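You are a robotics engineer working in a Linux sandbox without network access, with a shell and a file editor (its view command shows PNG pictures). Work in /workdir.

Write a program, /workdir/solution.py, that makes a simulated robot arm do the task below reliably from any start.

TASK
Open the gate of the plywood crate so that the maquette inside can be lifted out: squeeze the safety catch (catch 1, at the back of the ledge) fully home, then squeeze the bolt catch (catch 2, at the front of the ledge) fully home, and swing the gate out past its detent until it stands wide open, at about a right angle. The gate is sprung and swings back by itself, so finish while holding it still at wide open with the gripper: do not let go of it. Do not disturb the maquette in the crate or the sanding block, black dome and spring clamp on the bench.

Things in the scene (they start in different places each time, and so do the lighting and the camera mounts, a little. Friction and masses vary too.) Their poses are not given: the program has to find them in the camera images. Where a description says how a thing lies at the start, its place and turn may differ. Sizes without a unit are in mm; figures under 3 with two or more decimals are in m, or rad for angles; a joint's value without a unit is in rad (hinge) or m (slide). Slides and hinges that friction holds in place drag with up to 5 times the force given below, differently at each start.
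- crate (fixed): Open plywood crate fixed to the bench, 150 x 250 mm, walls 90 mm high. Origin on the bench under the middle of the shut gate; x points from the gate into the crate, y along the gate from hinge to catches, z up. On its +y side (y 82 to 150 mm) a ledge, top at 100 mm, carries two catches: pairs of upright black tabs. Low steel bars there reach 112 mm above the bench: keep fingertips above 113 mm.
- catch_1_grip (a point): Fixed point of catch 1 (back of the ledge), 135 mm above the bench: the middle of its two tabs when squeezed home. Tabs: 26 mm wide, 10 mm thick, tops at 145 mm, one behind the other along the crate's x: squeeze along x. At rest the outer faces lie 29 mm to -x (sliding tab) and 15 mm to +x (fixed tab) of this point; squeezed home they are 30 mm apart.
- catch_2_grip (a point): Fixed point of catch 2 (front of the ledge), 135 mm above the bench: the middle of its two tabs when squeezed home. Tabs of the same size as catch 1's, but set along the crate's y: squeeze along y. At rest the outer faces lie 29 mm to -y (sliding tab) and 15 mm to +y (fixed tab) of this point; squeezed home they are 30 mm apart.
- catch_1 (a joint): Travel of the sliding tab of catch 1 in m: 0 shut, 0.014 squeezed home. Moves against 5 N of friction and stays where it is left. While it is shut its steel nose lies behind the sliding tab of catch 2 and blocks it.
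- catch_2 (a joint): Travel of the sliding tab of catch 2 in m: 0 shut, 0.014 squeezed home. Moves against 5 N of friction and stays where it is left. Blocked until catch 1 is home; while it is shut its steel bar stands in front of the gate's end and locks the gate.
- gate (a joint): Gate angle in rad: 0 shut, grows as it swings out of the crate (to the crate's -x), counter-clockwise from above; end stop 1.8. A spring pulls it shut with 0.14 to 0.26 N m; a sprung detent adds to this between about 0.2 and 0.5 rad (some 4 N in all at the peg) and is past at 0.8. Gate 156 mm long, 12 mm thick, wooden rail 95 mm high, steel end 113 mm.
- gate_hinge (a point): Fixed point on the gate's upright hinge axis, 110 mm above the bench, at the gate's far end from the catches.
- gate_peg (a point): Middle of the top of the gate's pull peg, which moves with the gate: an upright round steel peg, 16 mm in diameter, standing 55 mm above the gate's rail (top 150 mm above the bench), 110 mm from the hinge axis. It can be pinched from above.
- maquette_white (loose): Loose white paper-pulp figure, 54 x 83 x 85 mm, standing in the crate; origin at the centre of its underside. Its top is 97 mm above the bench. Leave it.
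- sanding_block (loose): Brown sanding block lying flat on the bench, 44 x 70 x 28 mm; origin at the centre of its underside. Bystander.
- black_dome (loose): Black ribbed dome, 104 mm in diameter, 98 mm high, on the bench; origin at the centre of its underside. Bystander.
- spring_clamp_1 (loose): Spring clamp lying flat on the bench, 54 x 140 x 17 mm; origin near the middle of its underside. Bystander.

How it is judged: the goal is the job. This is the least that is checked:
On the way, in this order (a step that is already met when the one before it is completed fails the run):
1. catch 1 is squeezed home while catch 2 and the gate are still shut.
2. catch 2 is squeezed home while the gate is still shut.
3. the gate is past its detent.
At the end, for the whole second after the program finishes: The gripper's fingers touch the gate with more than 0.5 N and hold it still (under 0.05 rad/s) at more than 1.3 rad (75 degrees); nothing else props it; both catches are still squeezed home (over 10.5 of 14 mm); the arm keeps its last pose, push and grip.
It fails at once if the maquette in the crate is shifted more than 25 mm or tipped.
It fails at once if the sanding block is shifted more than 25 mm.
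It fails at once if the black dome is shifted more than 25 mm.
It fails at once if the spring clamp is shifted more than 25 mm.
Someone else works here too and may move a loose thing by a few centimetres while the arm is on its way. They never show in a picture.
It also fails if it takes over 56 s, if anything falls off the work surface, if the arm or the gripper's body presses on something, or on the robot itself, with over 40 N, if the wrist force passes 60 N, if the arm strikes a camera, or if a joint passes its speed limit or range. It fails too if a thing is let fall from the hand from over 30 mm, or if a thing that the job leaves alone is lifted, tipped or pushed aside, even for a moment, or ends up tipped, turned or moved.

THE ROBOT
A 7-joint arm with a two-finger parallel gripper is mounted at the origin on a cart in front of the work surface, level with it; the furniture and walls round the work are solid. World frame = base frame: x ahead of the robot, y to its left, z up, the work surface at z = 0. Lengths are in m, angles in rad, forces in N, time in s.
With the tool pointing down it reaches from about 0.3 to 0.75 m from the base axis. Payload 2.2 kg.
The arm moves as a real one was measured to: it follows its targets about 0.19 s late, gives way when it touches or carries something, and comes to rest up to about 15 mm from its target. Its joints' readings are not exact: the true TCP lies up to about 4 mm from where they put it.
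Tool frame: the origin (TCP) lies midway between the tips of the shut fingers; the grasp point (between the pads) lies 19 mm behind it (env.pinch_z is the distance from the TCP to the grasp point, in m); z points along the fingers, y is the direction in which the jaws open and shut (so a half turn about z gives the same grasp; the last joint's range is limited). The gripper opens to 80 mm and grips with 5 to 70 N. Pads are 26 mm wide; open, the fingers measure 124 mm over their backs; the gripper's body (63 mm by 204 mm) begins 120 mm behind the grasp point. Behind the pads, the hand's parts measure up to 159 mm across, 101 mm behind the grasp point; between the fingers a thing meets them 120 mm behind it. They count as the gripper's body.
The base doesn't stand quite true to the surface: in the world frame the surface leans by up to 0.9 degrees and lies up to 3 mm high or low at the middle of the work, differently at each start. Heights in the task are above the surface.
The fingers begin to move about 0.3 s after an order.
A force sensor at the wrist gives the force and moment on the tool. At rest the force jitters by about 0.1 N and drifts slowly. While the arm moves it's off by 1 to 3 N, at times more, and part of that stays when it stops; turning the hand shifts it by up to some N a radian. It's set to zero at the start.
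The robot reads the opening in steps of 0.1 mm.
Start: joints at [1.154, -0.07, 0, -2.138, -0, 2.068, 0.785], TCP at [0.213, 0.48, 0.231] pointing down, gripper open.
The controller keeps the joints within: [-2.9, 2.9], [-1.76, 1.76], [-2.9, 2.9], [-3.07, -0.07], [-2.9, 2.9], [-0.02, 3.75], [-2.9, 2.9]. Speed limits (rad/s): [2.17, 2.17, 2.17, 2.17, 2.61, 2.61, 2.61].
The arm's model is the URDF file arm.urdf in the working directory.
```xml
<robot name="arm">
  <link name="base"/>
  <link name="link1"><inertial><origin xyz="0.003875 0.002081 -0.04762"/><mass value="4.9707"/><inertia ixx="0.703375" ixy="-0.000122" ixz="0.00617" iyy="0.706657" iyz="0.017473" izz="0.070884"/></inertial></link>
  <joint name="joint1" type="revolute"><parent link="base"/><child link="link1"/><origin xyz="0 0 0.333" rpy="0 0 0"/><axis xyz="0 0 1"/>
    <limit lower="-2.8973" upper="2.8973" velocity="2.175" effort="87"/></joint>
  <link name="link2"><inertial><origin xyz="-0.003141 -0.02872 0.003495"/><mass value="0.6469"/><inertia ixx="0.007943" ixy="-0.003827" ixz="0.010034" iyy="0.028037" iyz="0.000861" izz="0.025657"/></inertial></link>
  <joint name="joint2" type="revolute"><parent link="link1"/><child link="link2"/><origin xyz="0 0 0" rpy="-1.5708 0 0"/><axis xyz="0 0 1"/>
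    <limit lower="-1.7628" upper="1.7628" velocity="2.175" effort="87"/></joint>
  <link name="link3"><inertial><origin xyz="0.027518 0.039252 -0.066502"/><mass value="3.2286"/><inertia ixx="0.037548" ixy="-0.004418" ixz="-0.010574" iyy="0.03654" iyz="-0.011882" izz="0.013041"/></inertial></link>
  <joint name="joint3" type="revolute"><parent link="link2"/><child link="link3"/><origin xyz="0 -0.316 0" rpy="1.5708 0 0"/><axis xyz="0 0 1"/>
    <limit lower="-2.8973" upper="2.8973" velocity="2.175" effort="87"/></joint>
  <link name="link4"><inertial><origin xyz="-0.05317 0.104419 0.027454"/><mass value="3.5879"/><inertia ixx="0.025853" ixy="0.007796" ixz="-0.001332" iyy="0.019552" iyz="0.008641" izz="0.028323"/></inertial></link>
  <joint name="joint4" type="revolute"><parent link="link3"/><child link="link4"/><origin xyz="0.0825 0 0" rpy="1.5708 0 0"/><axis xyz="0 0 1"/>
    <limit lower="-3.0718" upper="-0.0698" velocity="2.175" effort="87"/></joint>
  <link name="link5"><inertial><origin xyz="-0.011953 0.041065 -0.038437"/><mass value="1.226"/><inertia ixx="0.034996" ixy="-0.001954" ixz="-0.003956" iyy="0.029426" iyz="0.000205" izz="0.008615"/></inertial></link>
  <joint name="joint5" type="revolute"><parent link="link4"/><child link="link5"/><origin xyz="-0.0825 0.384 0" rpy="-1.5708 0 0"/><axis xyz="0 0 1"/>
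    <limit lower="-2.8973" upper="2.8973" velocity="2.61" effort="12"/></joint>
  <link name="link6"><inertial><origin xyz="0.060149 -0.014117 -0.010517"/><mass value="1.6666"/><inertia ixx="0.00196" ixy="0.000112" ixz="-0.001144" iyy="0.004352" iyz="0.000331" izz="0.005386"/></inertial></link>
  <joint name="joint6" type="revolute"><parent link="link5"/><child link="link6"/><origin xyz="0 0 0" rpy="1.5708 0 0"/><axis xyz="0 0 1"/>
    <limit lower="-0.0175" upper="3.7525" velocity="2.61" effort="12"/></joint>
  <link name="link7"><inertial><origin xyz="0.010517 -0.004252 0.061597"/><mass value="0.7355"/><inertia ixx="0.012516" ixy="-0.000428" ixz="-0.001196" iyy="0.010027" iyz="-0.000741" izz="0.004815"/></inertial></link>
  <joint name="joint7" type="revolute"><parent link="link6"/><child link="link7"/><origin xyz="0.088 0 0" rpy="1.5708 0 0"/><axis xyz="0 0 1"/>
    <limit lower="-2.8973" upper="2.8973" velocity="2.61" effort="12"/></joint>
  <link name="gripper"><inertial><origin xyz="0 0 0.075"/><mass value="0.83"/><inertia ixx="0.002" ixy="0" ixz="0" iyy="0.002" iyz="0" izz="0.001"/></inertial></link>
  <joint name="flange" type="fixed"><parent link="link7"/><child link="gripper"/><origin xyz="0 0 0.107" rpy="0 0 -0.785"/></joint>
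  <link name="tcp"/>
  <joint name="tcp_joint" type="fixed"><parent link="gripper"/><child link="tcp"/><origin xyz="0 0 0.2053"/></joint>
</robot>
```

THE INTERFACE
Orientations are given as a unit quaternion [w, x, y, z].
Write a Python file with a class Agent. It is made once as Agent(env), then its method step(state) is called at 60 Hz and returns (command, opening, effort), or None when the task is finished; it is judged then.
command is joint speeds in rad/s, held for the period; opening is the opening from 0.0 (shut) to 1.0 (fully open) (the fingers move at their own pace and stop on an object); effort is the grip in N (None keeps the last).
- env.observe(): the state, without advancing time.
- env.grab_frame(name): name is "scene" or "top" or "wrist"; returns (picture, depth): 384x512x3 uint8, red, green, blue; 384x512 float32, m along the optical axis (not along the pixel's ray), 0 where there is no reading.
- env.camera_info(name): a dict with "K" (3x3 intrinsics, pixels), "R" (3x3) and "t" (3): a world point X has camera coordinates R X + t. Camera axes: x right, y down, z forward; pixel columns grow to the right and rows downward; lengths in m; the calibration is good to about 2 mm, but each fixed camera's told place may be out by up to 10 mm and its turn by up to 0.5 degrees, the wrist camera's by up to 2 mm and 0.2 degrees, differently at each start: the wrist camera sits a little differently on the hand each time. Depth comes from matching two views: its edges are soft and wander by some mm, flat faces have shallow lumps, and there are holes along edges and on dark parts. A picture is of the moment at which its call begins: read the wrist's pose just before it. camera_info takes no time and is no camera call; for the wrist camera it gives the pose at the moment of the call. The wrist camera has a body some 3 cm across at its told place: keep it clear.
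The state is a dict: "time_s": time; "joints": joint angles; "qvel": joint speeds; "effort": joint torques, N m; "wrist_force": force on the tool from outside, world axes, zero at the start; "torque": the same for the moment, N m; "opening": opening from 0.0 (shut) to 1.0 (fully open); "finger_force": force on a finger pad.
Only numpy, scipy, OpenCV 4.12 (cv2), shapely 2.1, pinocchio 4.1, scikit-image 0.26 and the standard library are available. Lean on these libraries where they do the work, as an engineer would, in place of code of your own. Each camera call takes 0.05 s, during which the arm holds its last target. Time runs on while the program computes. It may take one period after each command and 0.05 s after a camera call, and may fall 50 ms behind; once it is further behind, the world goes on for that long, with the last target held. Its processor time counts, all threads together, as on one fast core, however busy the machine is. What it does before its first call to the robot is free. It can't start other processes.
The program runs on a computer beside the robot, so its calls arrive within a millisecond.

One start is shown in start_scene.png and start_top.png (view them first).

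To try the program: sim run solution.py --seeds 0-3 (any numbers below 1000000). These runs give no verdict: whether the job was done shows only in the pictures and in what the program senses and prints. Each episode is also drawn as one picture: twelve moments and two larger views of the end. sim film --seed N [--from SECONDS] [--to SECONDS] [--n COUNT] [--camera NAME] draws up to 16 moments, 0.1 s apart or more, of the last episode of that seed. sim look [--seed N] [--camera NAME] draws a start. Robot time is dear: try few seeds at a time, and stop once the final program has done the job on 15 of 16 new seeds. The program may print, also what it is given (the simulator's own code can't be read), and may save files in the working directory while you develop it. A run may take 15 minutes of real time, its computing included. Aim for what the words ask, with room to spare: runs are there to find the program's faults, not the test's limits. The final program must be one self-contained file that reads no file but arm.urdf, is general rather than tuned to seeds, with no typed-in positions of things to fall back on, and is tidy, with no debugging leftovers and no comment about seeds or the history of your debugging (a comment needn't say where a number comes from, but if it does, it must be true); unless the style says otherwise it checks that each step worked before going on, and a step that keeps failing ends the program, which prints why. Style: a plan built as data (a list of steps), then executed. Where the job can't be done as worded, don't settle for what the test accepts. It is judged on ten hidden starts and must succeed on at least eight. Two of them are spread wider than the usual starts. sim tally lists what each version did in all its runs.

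View /workdir/start_scene.png

View /workdir/start_top.png

```bash
cd /workdir; ls -la; sim --help; sim run --help; sim look --help; sim film --help; nproc; python -V
```

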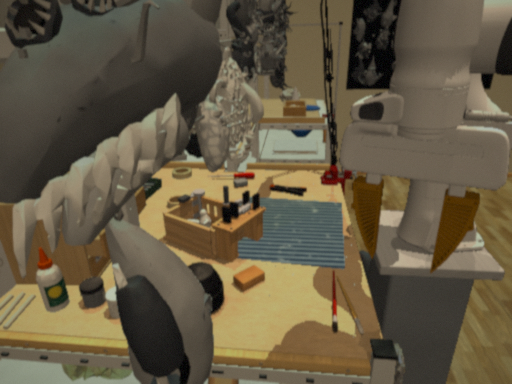

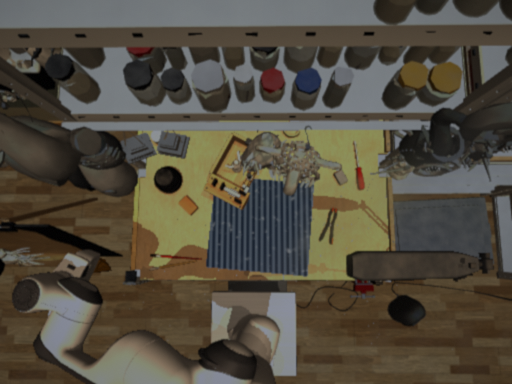

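```text
total 540
drwxr-xr-x  3 agent agent   4096 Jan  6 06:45 .
drwxr-xr-x 23 root  root    4096 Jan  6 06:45 ..
-rw-r--r--  1 agent agent   3568 Jan  1  1970 arm.urdf
drwxr-xr-x  2 agent agent   4096 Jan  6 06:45 pics
-rw-r--r--  1 agent agent 290643 Jan  1  1970 start_scene.png
-rw-r--r--  1 agent agent 244052 Jan  1  1970 start_top.png
usage: sim [-h] {run,look,film,tally} ...

positional arguments:
  {run,look,film,tally}

options:
  -h, --help            show this help message and exit
usage: sim run [-h] [--seeds SEEDS] [--film] program

positional arguments:
  program

options:
  -h, --help     show this help message and exit
  --seeds SEEDS
  --film
usage: sim look [-h] [--seed SEED] [--camera CAMERA]

options:
  -h, --help       show this help message and exit
  --seed SEED
  --camera CAMERA
usage: sim film [-h] [--seed SEED] [--from START] [--to STOP] [--n N]
                [--camera CAMERA]

options:
  -h, --help       show this help message and exit
  --seed SEED
  --from START
  --to STOP
  --n N
  --camera CAMERA
4
Python 3.13.15
```

```bash
cd /workdir; for s in 0 1 2 3; do for c in scene top wrist; do sim look --seed $s --camera $c; done; done; ls pics; sim tally
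```

```text
picture: /workdir/pics/look_1.png
picture: /workdir/pics/look_2.png
picture: /workdir/pics/look_3.png
picture: /workdir/pics/look_4.png
picture: /workdir/pics/look_5.png
picture: /workdir/pics/look_6.png
picture: /workdir/pics/look_7.png
picture: /workdir/pics/look_8.png
picture: /workdir/pics/look_9.png
picture: /workdir/pics/look_10.png
picture: /workdir/pics/look_11.png
picture: /workdir/pics/look_12.png
look_1.png
look_10.png
look_11.png
look_12.png
look_2.png
look_3.png
look_4.png
look_5.png
look_6.png
look_7.png
look_8.png
look_9.png
no runs yet
```

```bash
cd /workdir; python -c "
import cv2,numpy as np
ims=[cv2.imread(f'pics/look_{i}.png') for i in range(1,13)]
print([i.shape for i in ims])
cv2.imwrite('m.png',np.vstack([np.hstack(ims[i*3:i*3+3]) for i in range(4)]))"
```

View /workdir/m.png

```text
[(384, 512, 3), (384, 512, 3), (384, 512, 3), (384, 512, 3), (384, 512, 3), (384, 512, 3), (384, 512, 3), (384, 512, 3), (384, 512, 3), (384, 512, 3), (384, 512, 3), (384, 512, 3)]
```

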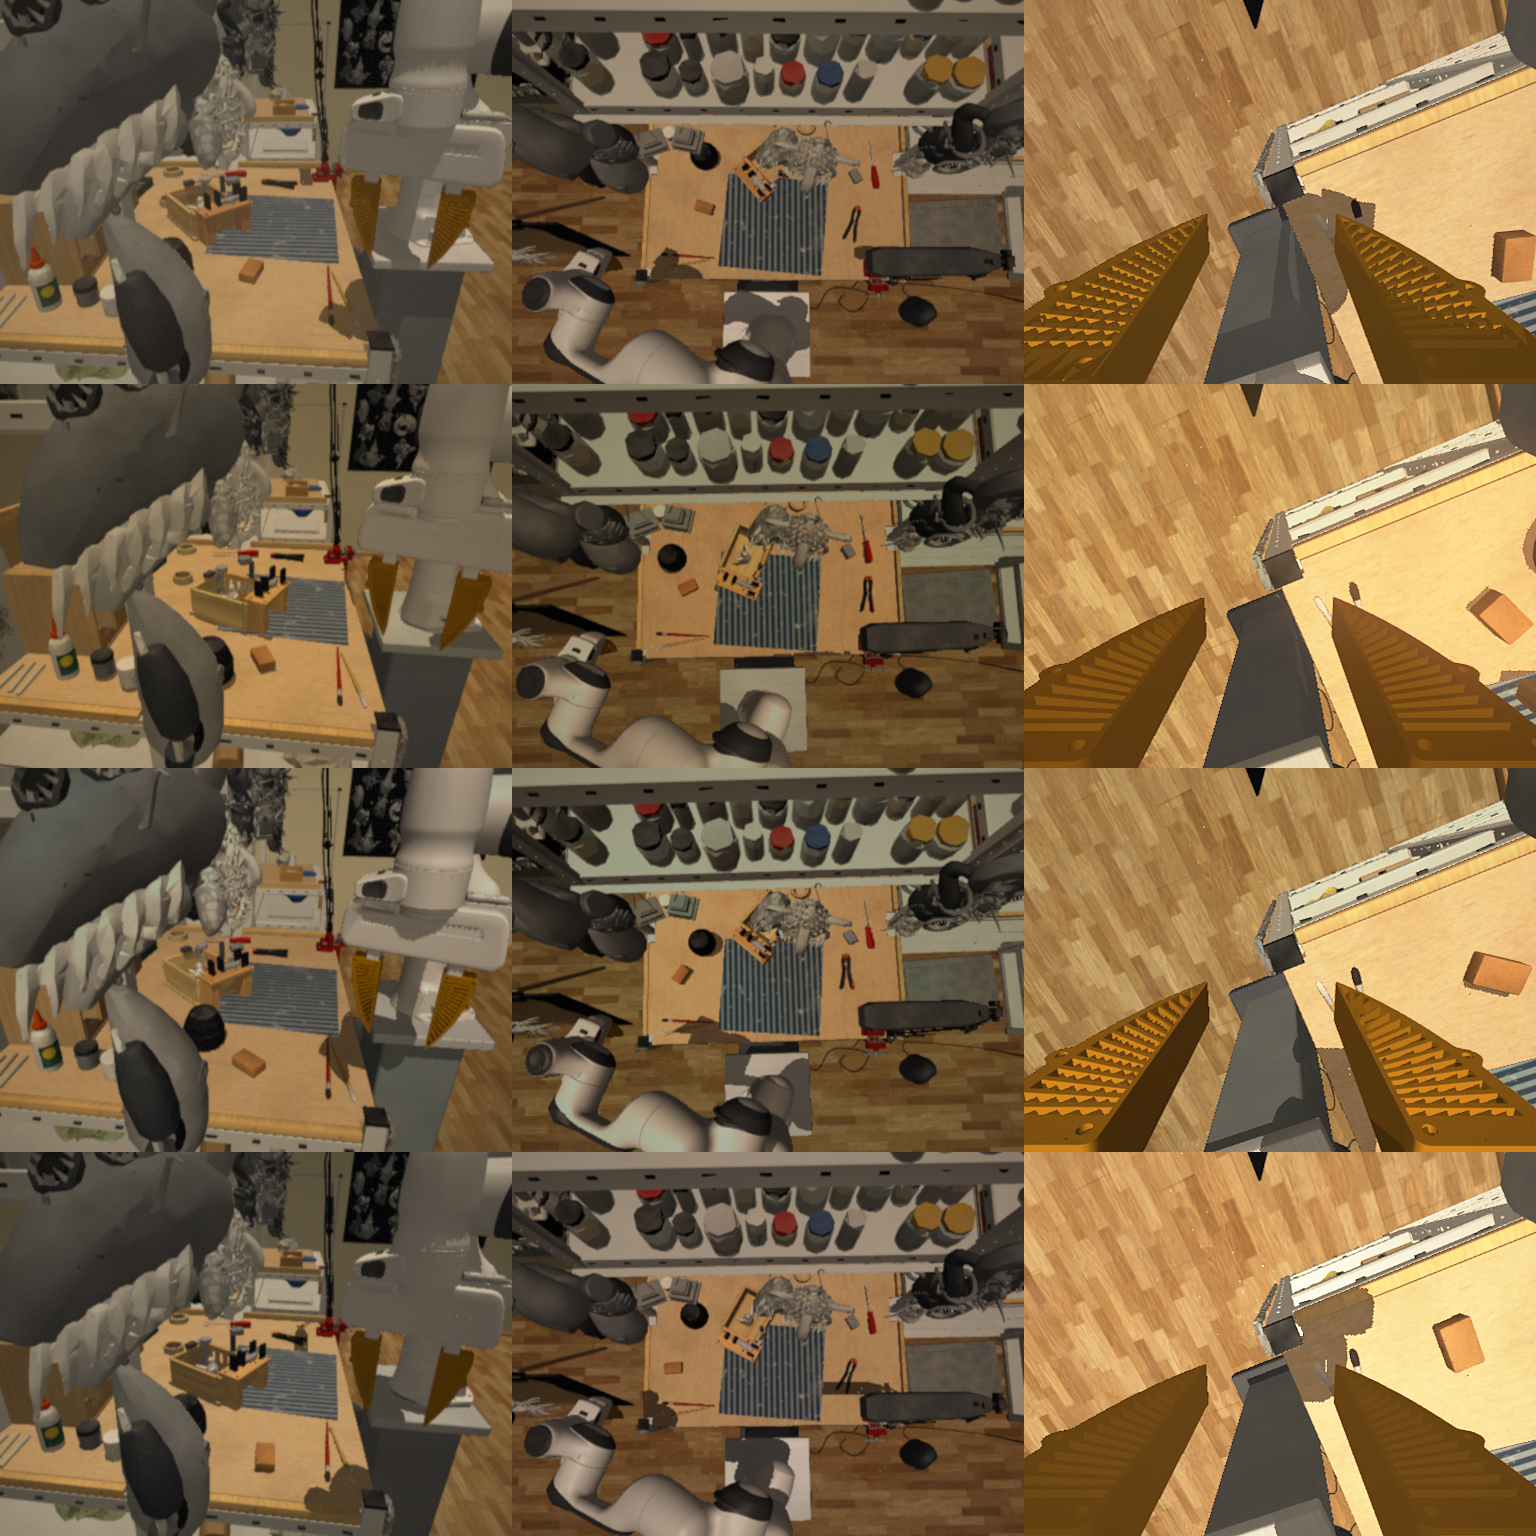

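```bash
cd /workdir; mkdir -p dev data; cat > dev/grab.py <<'E'
import numpy as np, pickle, time
class Agent:
    def __init__(s, env): s.env=env
    def step(s, st):
        d={'st':st}
        for c in ('scene','top','wrist'):
            i=s.env.camera_info(c); d[c]=(s.env.grab_frame(c),i)
            print(c, np.round(i['K'],1).tolist(), np.round(-np.array(i['R']).T@i['t'],3), np.round(i['R'],3).tolist())
        print(st, s.env.pinch_z, [a for a in dir(s.env) if a[0]!='_'])
        pickle.dump(d,open(f'/workdir/data/g{time.time_ns()}.pk','wb'))
        return None
E
sim run dev/grab.py --seeds 0-3; ls data
```

```text
seed 0: ran (1.45 s)
  peaks (forces smoothed over 0.04 s; joint_speed as a share of its limit): {'wrist_N': 0.03, 'joint_speed': 0.0}
  printed:
    scene [[356.1, 0.0, 251.5], [0.0, 356.1, 189.1], [0.0, 0.0, 1.0]] [0.386 0.949 0.565] [[-0.997, -0.081, -0.02], [-0.016, 0.417, -0.909], [0.082, -0.905, -0.417]]
    top [[367.1, 0.0, 257.6], [0.0, 367.1, 192.3], [0.0, 0.0, 1.0]] [ 0.32  -0.019  1.416] [[-0.0, -1.0, -0.007], [-0.989, 0.001, -0.147], [0.147, 0.006, -0.989]]
    wrist [[311.5, 0.0, 257.1], [0.0, 311.5, 190.2], [0.0, 0.0, 1.0]] [0.249 0.545 0.416] [[0.915, -0.404, 0.0], [-0.39, -0.885, 0.255], [-0.103, -0.233, -0.967]]
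    {'time_s': 0.0, 'joints': array([ 1.15399586e+00, -6.93402833e-02, -8.98960059e-05, -2.13750031e+00,
           -1.91035297e-07,  2.06791637e+00,  7.85007982e-01]), 'qvel': array([-0.00238347, -0.00113102, -0.00201463, -0.00035476,  0.00087577,
            0.00367117,  0.00040751]), 'effort': array([ -0.09385995, -27.89013496,  -0.16105334,  22.64910432,
             0.5613397 ,   2.39201526,  -0.05292679]), 'wrist_force': array([0., 0., 0.]), 'torque': array([-0.00199967, -0.00129346, -0.00300783]), 'finger_force': 0.0, 'opening': 0.9999627329192546} 0.0189 ['PlanningError', 'camera_info', 'grab_frame', 'observe', 'pinch_z']
seed 1: ran (1.45 s)
  peaks (forces smoothed over 0.04 s; joint_speed as a share of its limit): {'wrist_N': 0.02, 'joint_speed': 0.0}
  printed:
    scene [[356.1, 0.0, 251.5], [0.0, 356.1, 189.1], [0.0, 0.0, 1.0]] [0.411 0.974 0.554] [[-0.992, -0.122, 0.009], [-0.059, 0.415, -0.908], [0.107, -0.901, -0.419]]
    top [[367.1, 0.0, 257.6], [0.0, 367.1, 192.3], [0.0, 0.0, 1.0]] [ 0.331 -0.015  1.407] [[-0.019, -1.0, 0.003], [-0.994, 0.019, -0.111], [0.111, -0.005, -0.994]]
    wrist [[311.5, 0.0, 257.1], [0.0, 311.5, 190.2], [0.0, 0.0, 1.0]] [0.249 0.545 0.416] [[0.915, -0.404, 0.0], [-0.39, -0.885, 0.255], [-0.102, -0.233, -0.967]]
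    {'time_s': 0.0, 'joints': array([ 1.15400101e+00, -6.93210030e-02, -3.54679585e-05, -2.13750347e+00,
            1.20407071e-06,  2.06793715e+00,  7.84998136e-01]), 'qvel': array([-0.00205001, -0.00015376,  0.00266313,  0.00161025,  0.00138473,
            0.00188928,  0.0009149 ]), 'effort': array([ -0.32096871, -27.5284693 ,  -0.40032335,  22.74651626,
             0.56594633,   2.42418982,  -0.0519496 ]), 'wrist_force': array([0., 0., 0.]), 'torque': array([ 0.00296815, -0.006791  ,  0.00200919]), 'finger_force': 0.0, 'opening': 0.9999627329192546} 0.0189 ['PlanningError', 'camera_info', 'grab_frame', 'observe', 'pinch_z']
seed 2: ran (1.45 s)
  peaks (forces smoothed over 0.04 s; joint_speed as a share of its limit): {'wrist_N': 0.03, 'joint_speed': 0.0}
  printed:
    scene [[356.1, 0.0, 251.5], [0.0, 356.1, 189.1], [0.0, 0.0, 1.0]] [0.379 0.951 0.568] [[-0.994, -0.113, 0.0], [-0.049, 0.428, -0.902], [0.102, -0.897, -0.431]]
    top [[367.1, 0.0, 257.6], [0.0, 367.1, 192.3], [0.0, 0.0, 1.0]] [ 0.3   -0.04   1.438] [[-0.03, -0.999, -0.019], [-0.989, 0.032, -0.148], [0.148, 0.014, -0.989]]
    wrist [[311.5, 0.0, 257.1], [0.0, 311.5, 190.2], [0.0, 0.0, 1.0]] [0.249 0.545 0.416] [[0.915, -0.404, 0.0], [-0.39, -0.885, 0.255], [-0.103, -0.233, -0.967]]
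    {'time_s': 0.0, 'joints': array([ 1.15400762e+00, -6.93386566e-02, -1.10611365e-04, -2.13750084e+00,
           -4.21005152e-06,  2.06793146e+00,  7.85001411e-01]), 'qvel': array([ 0.00148616,  0.00028376,  0.00141955, -0.00222998,  0.00104976,
            0.00067355,  0.00037874]), 'effort': array([ -0.03791704, -27.97040945,  -0.10779881,  22.62763445,
             0.56339577,   2.38555816,  -0.06011788]), 'wrist_force': array([0., 0., 0.]), 'torque': array([ 0.00074752,  0.00389986, -0.00212401]), 'finger_force': 0.0, 'opening': 0.9999627329192546} 0.0189 ['PlanningError', 'camera_info', 'grab_frame', 'observe', 'pinch_z']
seed 3: ran (1.45 s)
  peaks (forces smoothed over 0.04 s; joint_speed as a share of its limit): {'wrist_N': 0.05, 'joint_speed': 0.0}
  printed:
    scene [[356.1, 0.0, 251.5], [0.0, 356.1, 189.1], [0.0, 0.0, 1.0]] [0.383 0.967 0.564] [[-0.993, -0.117, 0.004], [-0.051, 0.409, -0.911], [0.105, -0.905, -0.412]]
    top [[367.1, 0.0, 257.6], [0.0, 367.1, 192.3], [0.0, 0.0, 1.0]] [ 0.297 -0.032  1.428] [[-0.012, -1.0, -0.007], [-0.989, 0.013, -0.145], [0.145, 0.005, -0.989]]
    wrist [[311.5, 0.0, 257.1], [0.0, 311.5, 190.2], [0.0, 0.0, 1.0]] [0.249 0.545 0.416] [[0.915, -0.404, 0.0], [-0.391, -0.885, 0.255], [-0.103, -0.233, -0.967]]
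    {'time_s': 0.0, 'joints': array([ 1.15400292e+00, -6.93387838e-02, -2.55489416e-04, -2.13750300e+00,
            7.97581235e-06,  2.06792535e+00,  7.85002880e-01]), 'qvel': array([ 2.21291864e-04,  1.30414646e-03, -3.68922970e-04, -1.05245040e-03,
            2.61066804e-04, -1.62018894e-03, -5.34206874e-05]), 'effort': array([  0.36590627, -27.95035573,   0.32398901,  22.62483001,
             0.5728771 ,   2.38994476,  -0.05514763]), 'wrist_force': array([0., 0., 0.]), 'torque': array([-0.00197544, -0.00274621, -0.00419944]), 'finger_force': 0.0, 'opening': 0.9999627329192546} 0.0189 ['PlanningError', 'camera_info', 'grab_frame', 'observe', 'pinch_z']
4 run
g1799217981239677993.pk
g1799217981412402831.pk
g1799217981494236993.pk
g1799217981564600938.pk
```

```bash
cd /workdir; cat > dev/util.py <<'E'
import numpy as np, cv2, pickle, glob
def cloud(fr,info):
    im,d=fr; K=np.array(info['K']);R=np.array(info['R']);t=np.array(info['t'])
    v,u=np.nonzero(d>0); z=d[v,u]
    P=np.c_[(u-K[0,2])/K[0,0]*z,(v-K[1,2])/K[1,1]*z,z]
    return (P-t)@R, im[v,u]
def ortho(P,C,ax,lim,res,order,r=1):
    (a0,a1),(b0,b1)=lim
    W=int((a1-a0)/res);H=int((b1-b0)/res)
    img=np.full((H,W,3),30,np.uint8)
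    i=np.argsort(order);P=P[i];C=C[i]
    u=((P[:,ax[0]]-a0)/res).astype(int);v=((b1-P[:,ax[1]])/res).astype(int)
    for du in range(r):
      for dv in range(r):
        m=(u>=0)&(u<W-r)&(v>=0)&(v<H-r); img[v[m]+dv,u[m]+du]=C[m][:,::-1]
    for a in np.arange(np.ceil(a0*10),a1*10)/10:
        x=int((a-a0)/res); cv2.line(img,(x,0),(x,6),(255,255,255)); cv2.putText(img,f'{a:.1f}',(x,18),0,.35,(255,255,255))
    for b in np.arange(np.ceil(b0*10),b1*10)/10:
        y=int((b1-b)/res); cv2.line(img,(0,y),(6,y),(255,255,255)); cv2.putText(img,f'{b:.1f}',(8,y),0,.35,(255,255,255))
    return img
def jet(z,a,b): return cv2.applyColorMap((np.clip((z-a)/(b-a),0,1)*255).astype(np.uint8).reshape(-1,1),cv2.COLORMAP_TURBO)[:,0,::-1]
E
cat > dev/v1.py <<'E'
from util import *
Ps=[];Cs=[]
for f in sorted(glob.glob('data/g*.pk')):
    d=pickle.load(open(f,'rb'))
    for c in('scene','top'):
        P,C=cloud(*d[c]);Ps.append(P);Cs.append(C)
P=np.vstack(Ps);C=np.vstack(Cs)
m=(P[:,2]>-.05)&(P[:,2]<1.1)
a=ortho(P[m],jet(P[m,2],0,1),(0,1),((-.2,1.2),(-.8,.8)),.002,P[m,2])
m&=(abs(P[:,1])<.35)
b=ortho(P[m],jet(P[m,1],-.35,.35),(0,2),((-.2,1.2),(-.2,1.4)),.002,P[m,1])
cv2.imwrite('m.png',np.hstack([a,b]))
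out=[]
for k in range(4):
  row=[]
  for j in range(2):
    P=Ps[2*k+j];m=(P[:,2]<.2)&(P[:,2]>-.03)
    row.append(ortho(P[m],jet(P[m,2],0,.16),(0,1),((.2,.9),(-.3,.4)),.002,P[m,2],2))
  out.append(np.vstack(row))
cv2.imwrite('m2.png',np.hstack(out))
E
python dev/v1.py
```

View /workdir/m.png

View /workdir/m2.png

```text
Traceback (most recent call last):
  File "/workdir/dev/v1.py", line 12, in <module>
    cv2.imwrite('m.png',np.hstack([a,b]))
                        ~~~~~~~~~^^^^^^^
ValueError: all the input array dimensions except for the concatenation axis must match exactly, but along dimension 0, the array at index 0 has size 800 and the array at index 1 has size 799
```

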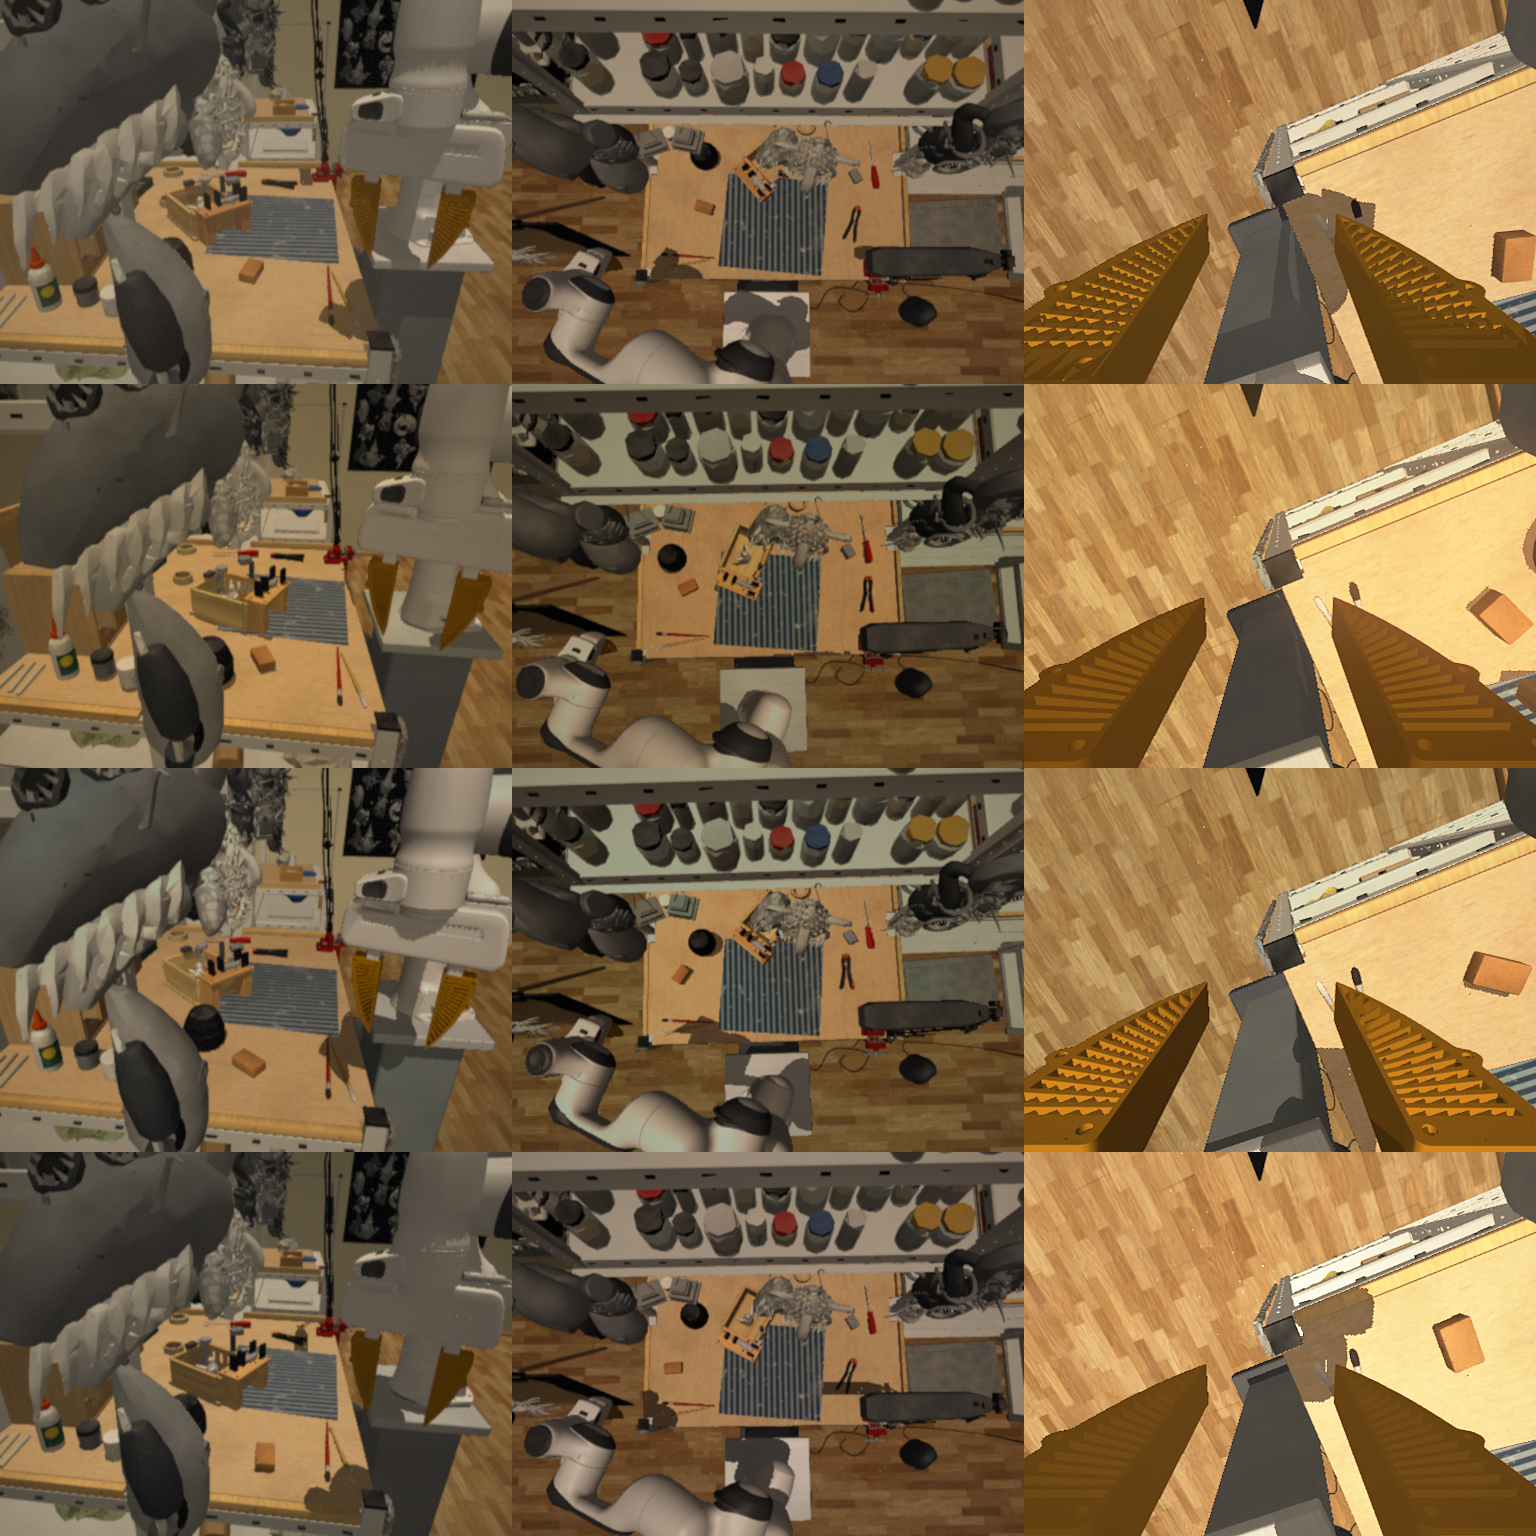

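```text
The path /workdir/m2.png does not exist. Please provide a valid path.
```

```bash
cd /workdir; sed -i 's/W=int((a1-a0)\/res);H=int((b1-b0)\/res)/W=round((a1-a0)\/res);H=round((b1-b0)\/res)/' dev/util.py; python dev/v1.py
```

View /workdir/m.png

View /workdir/m2.png

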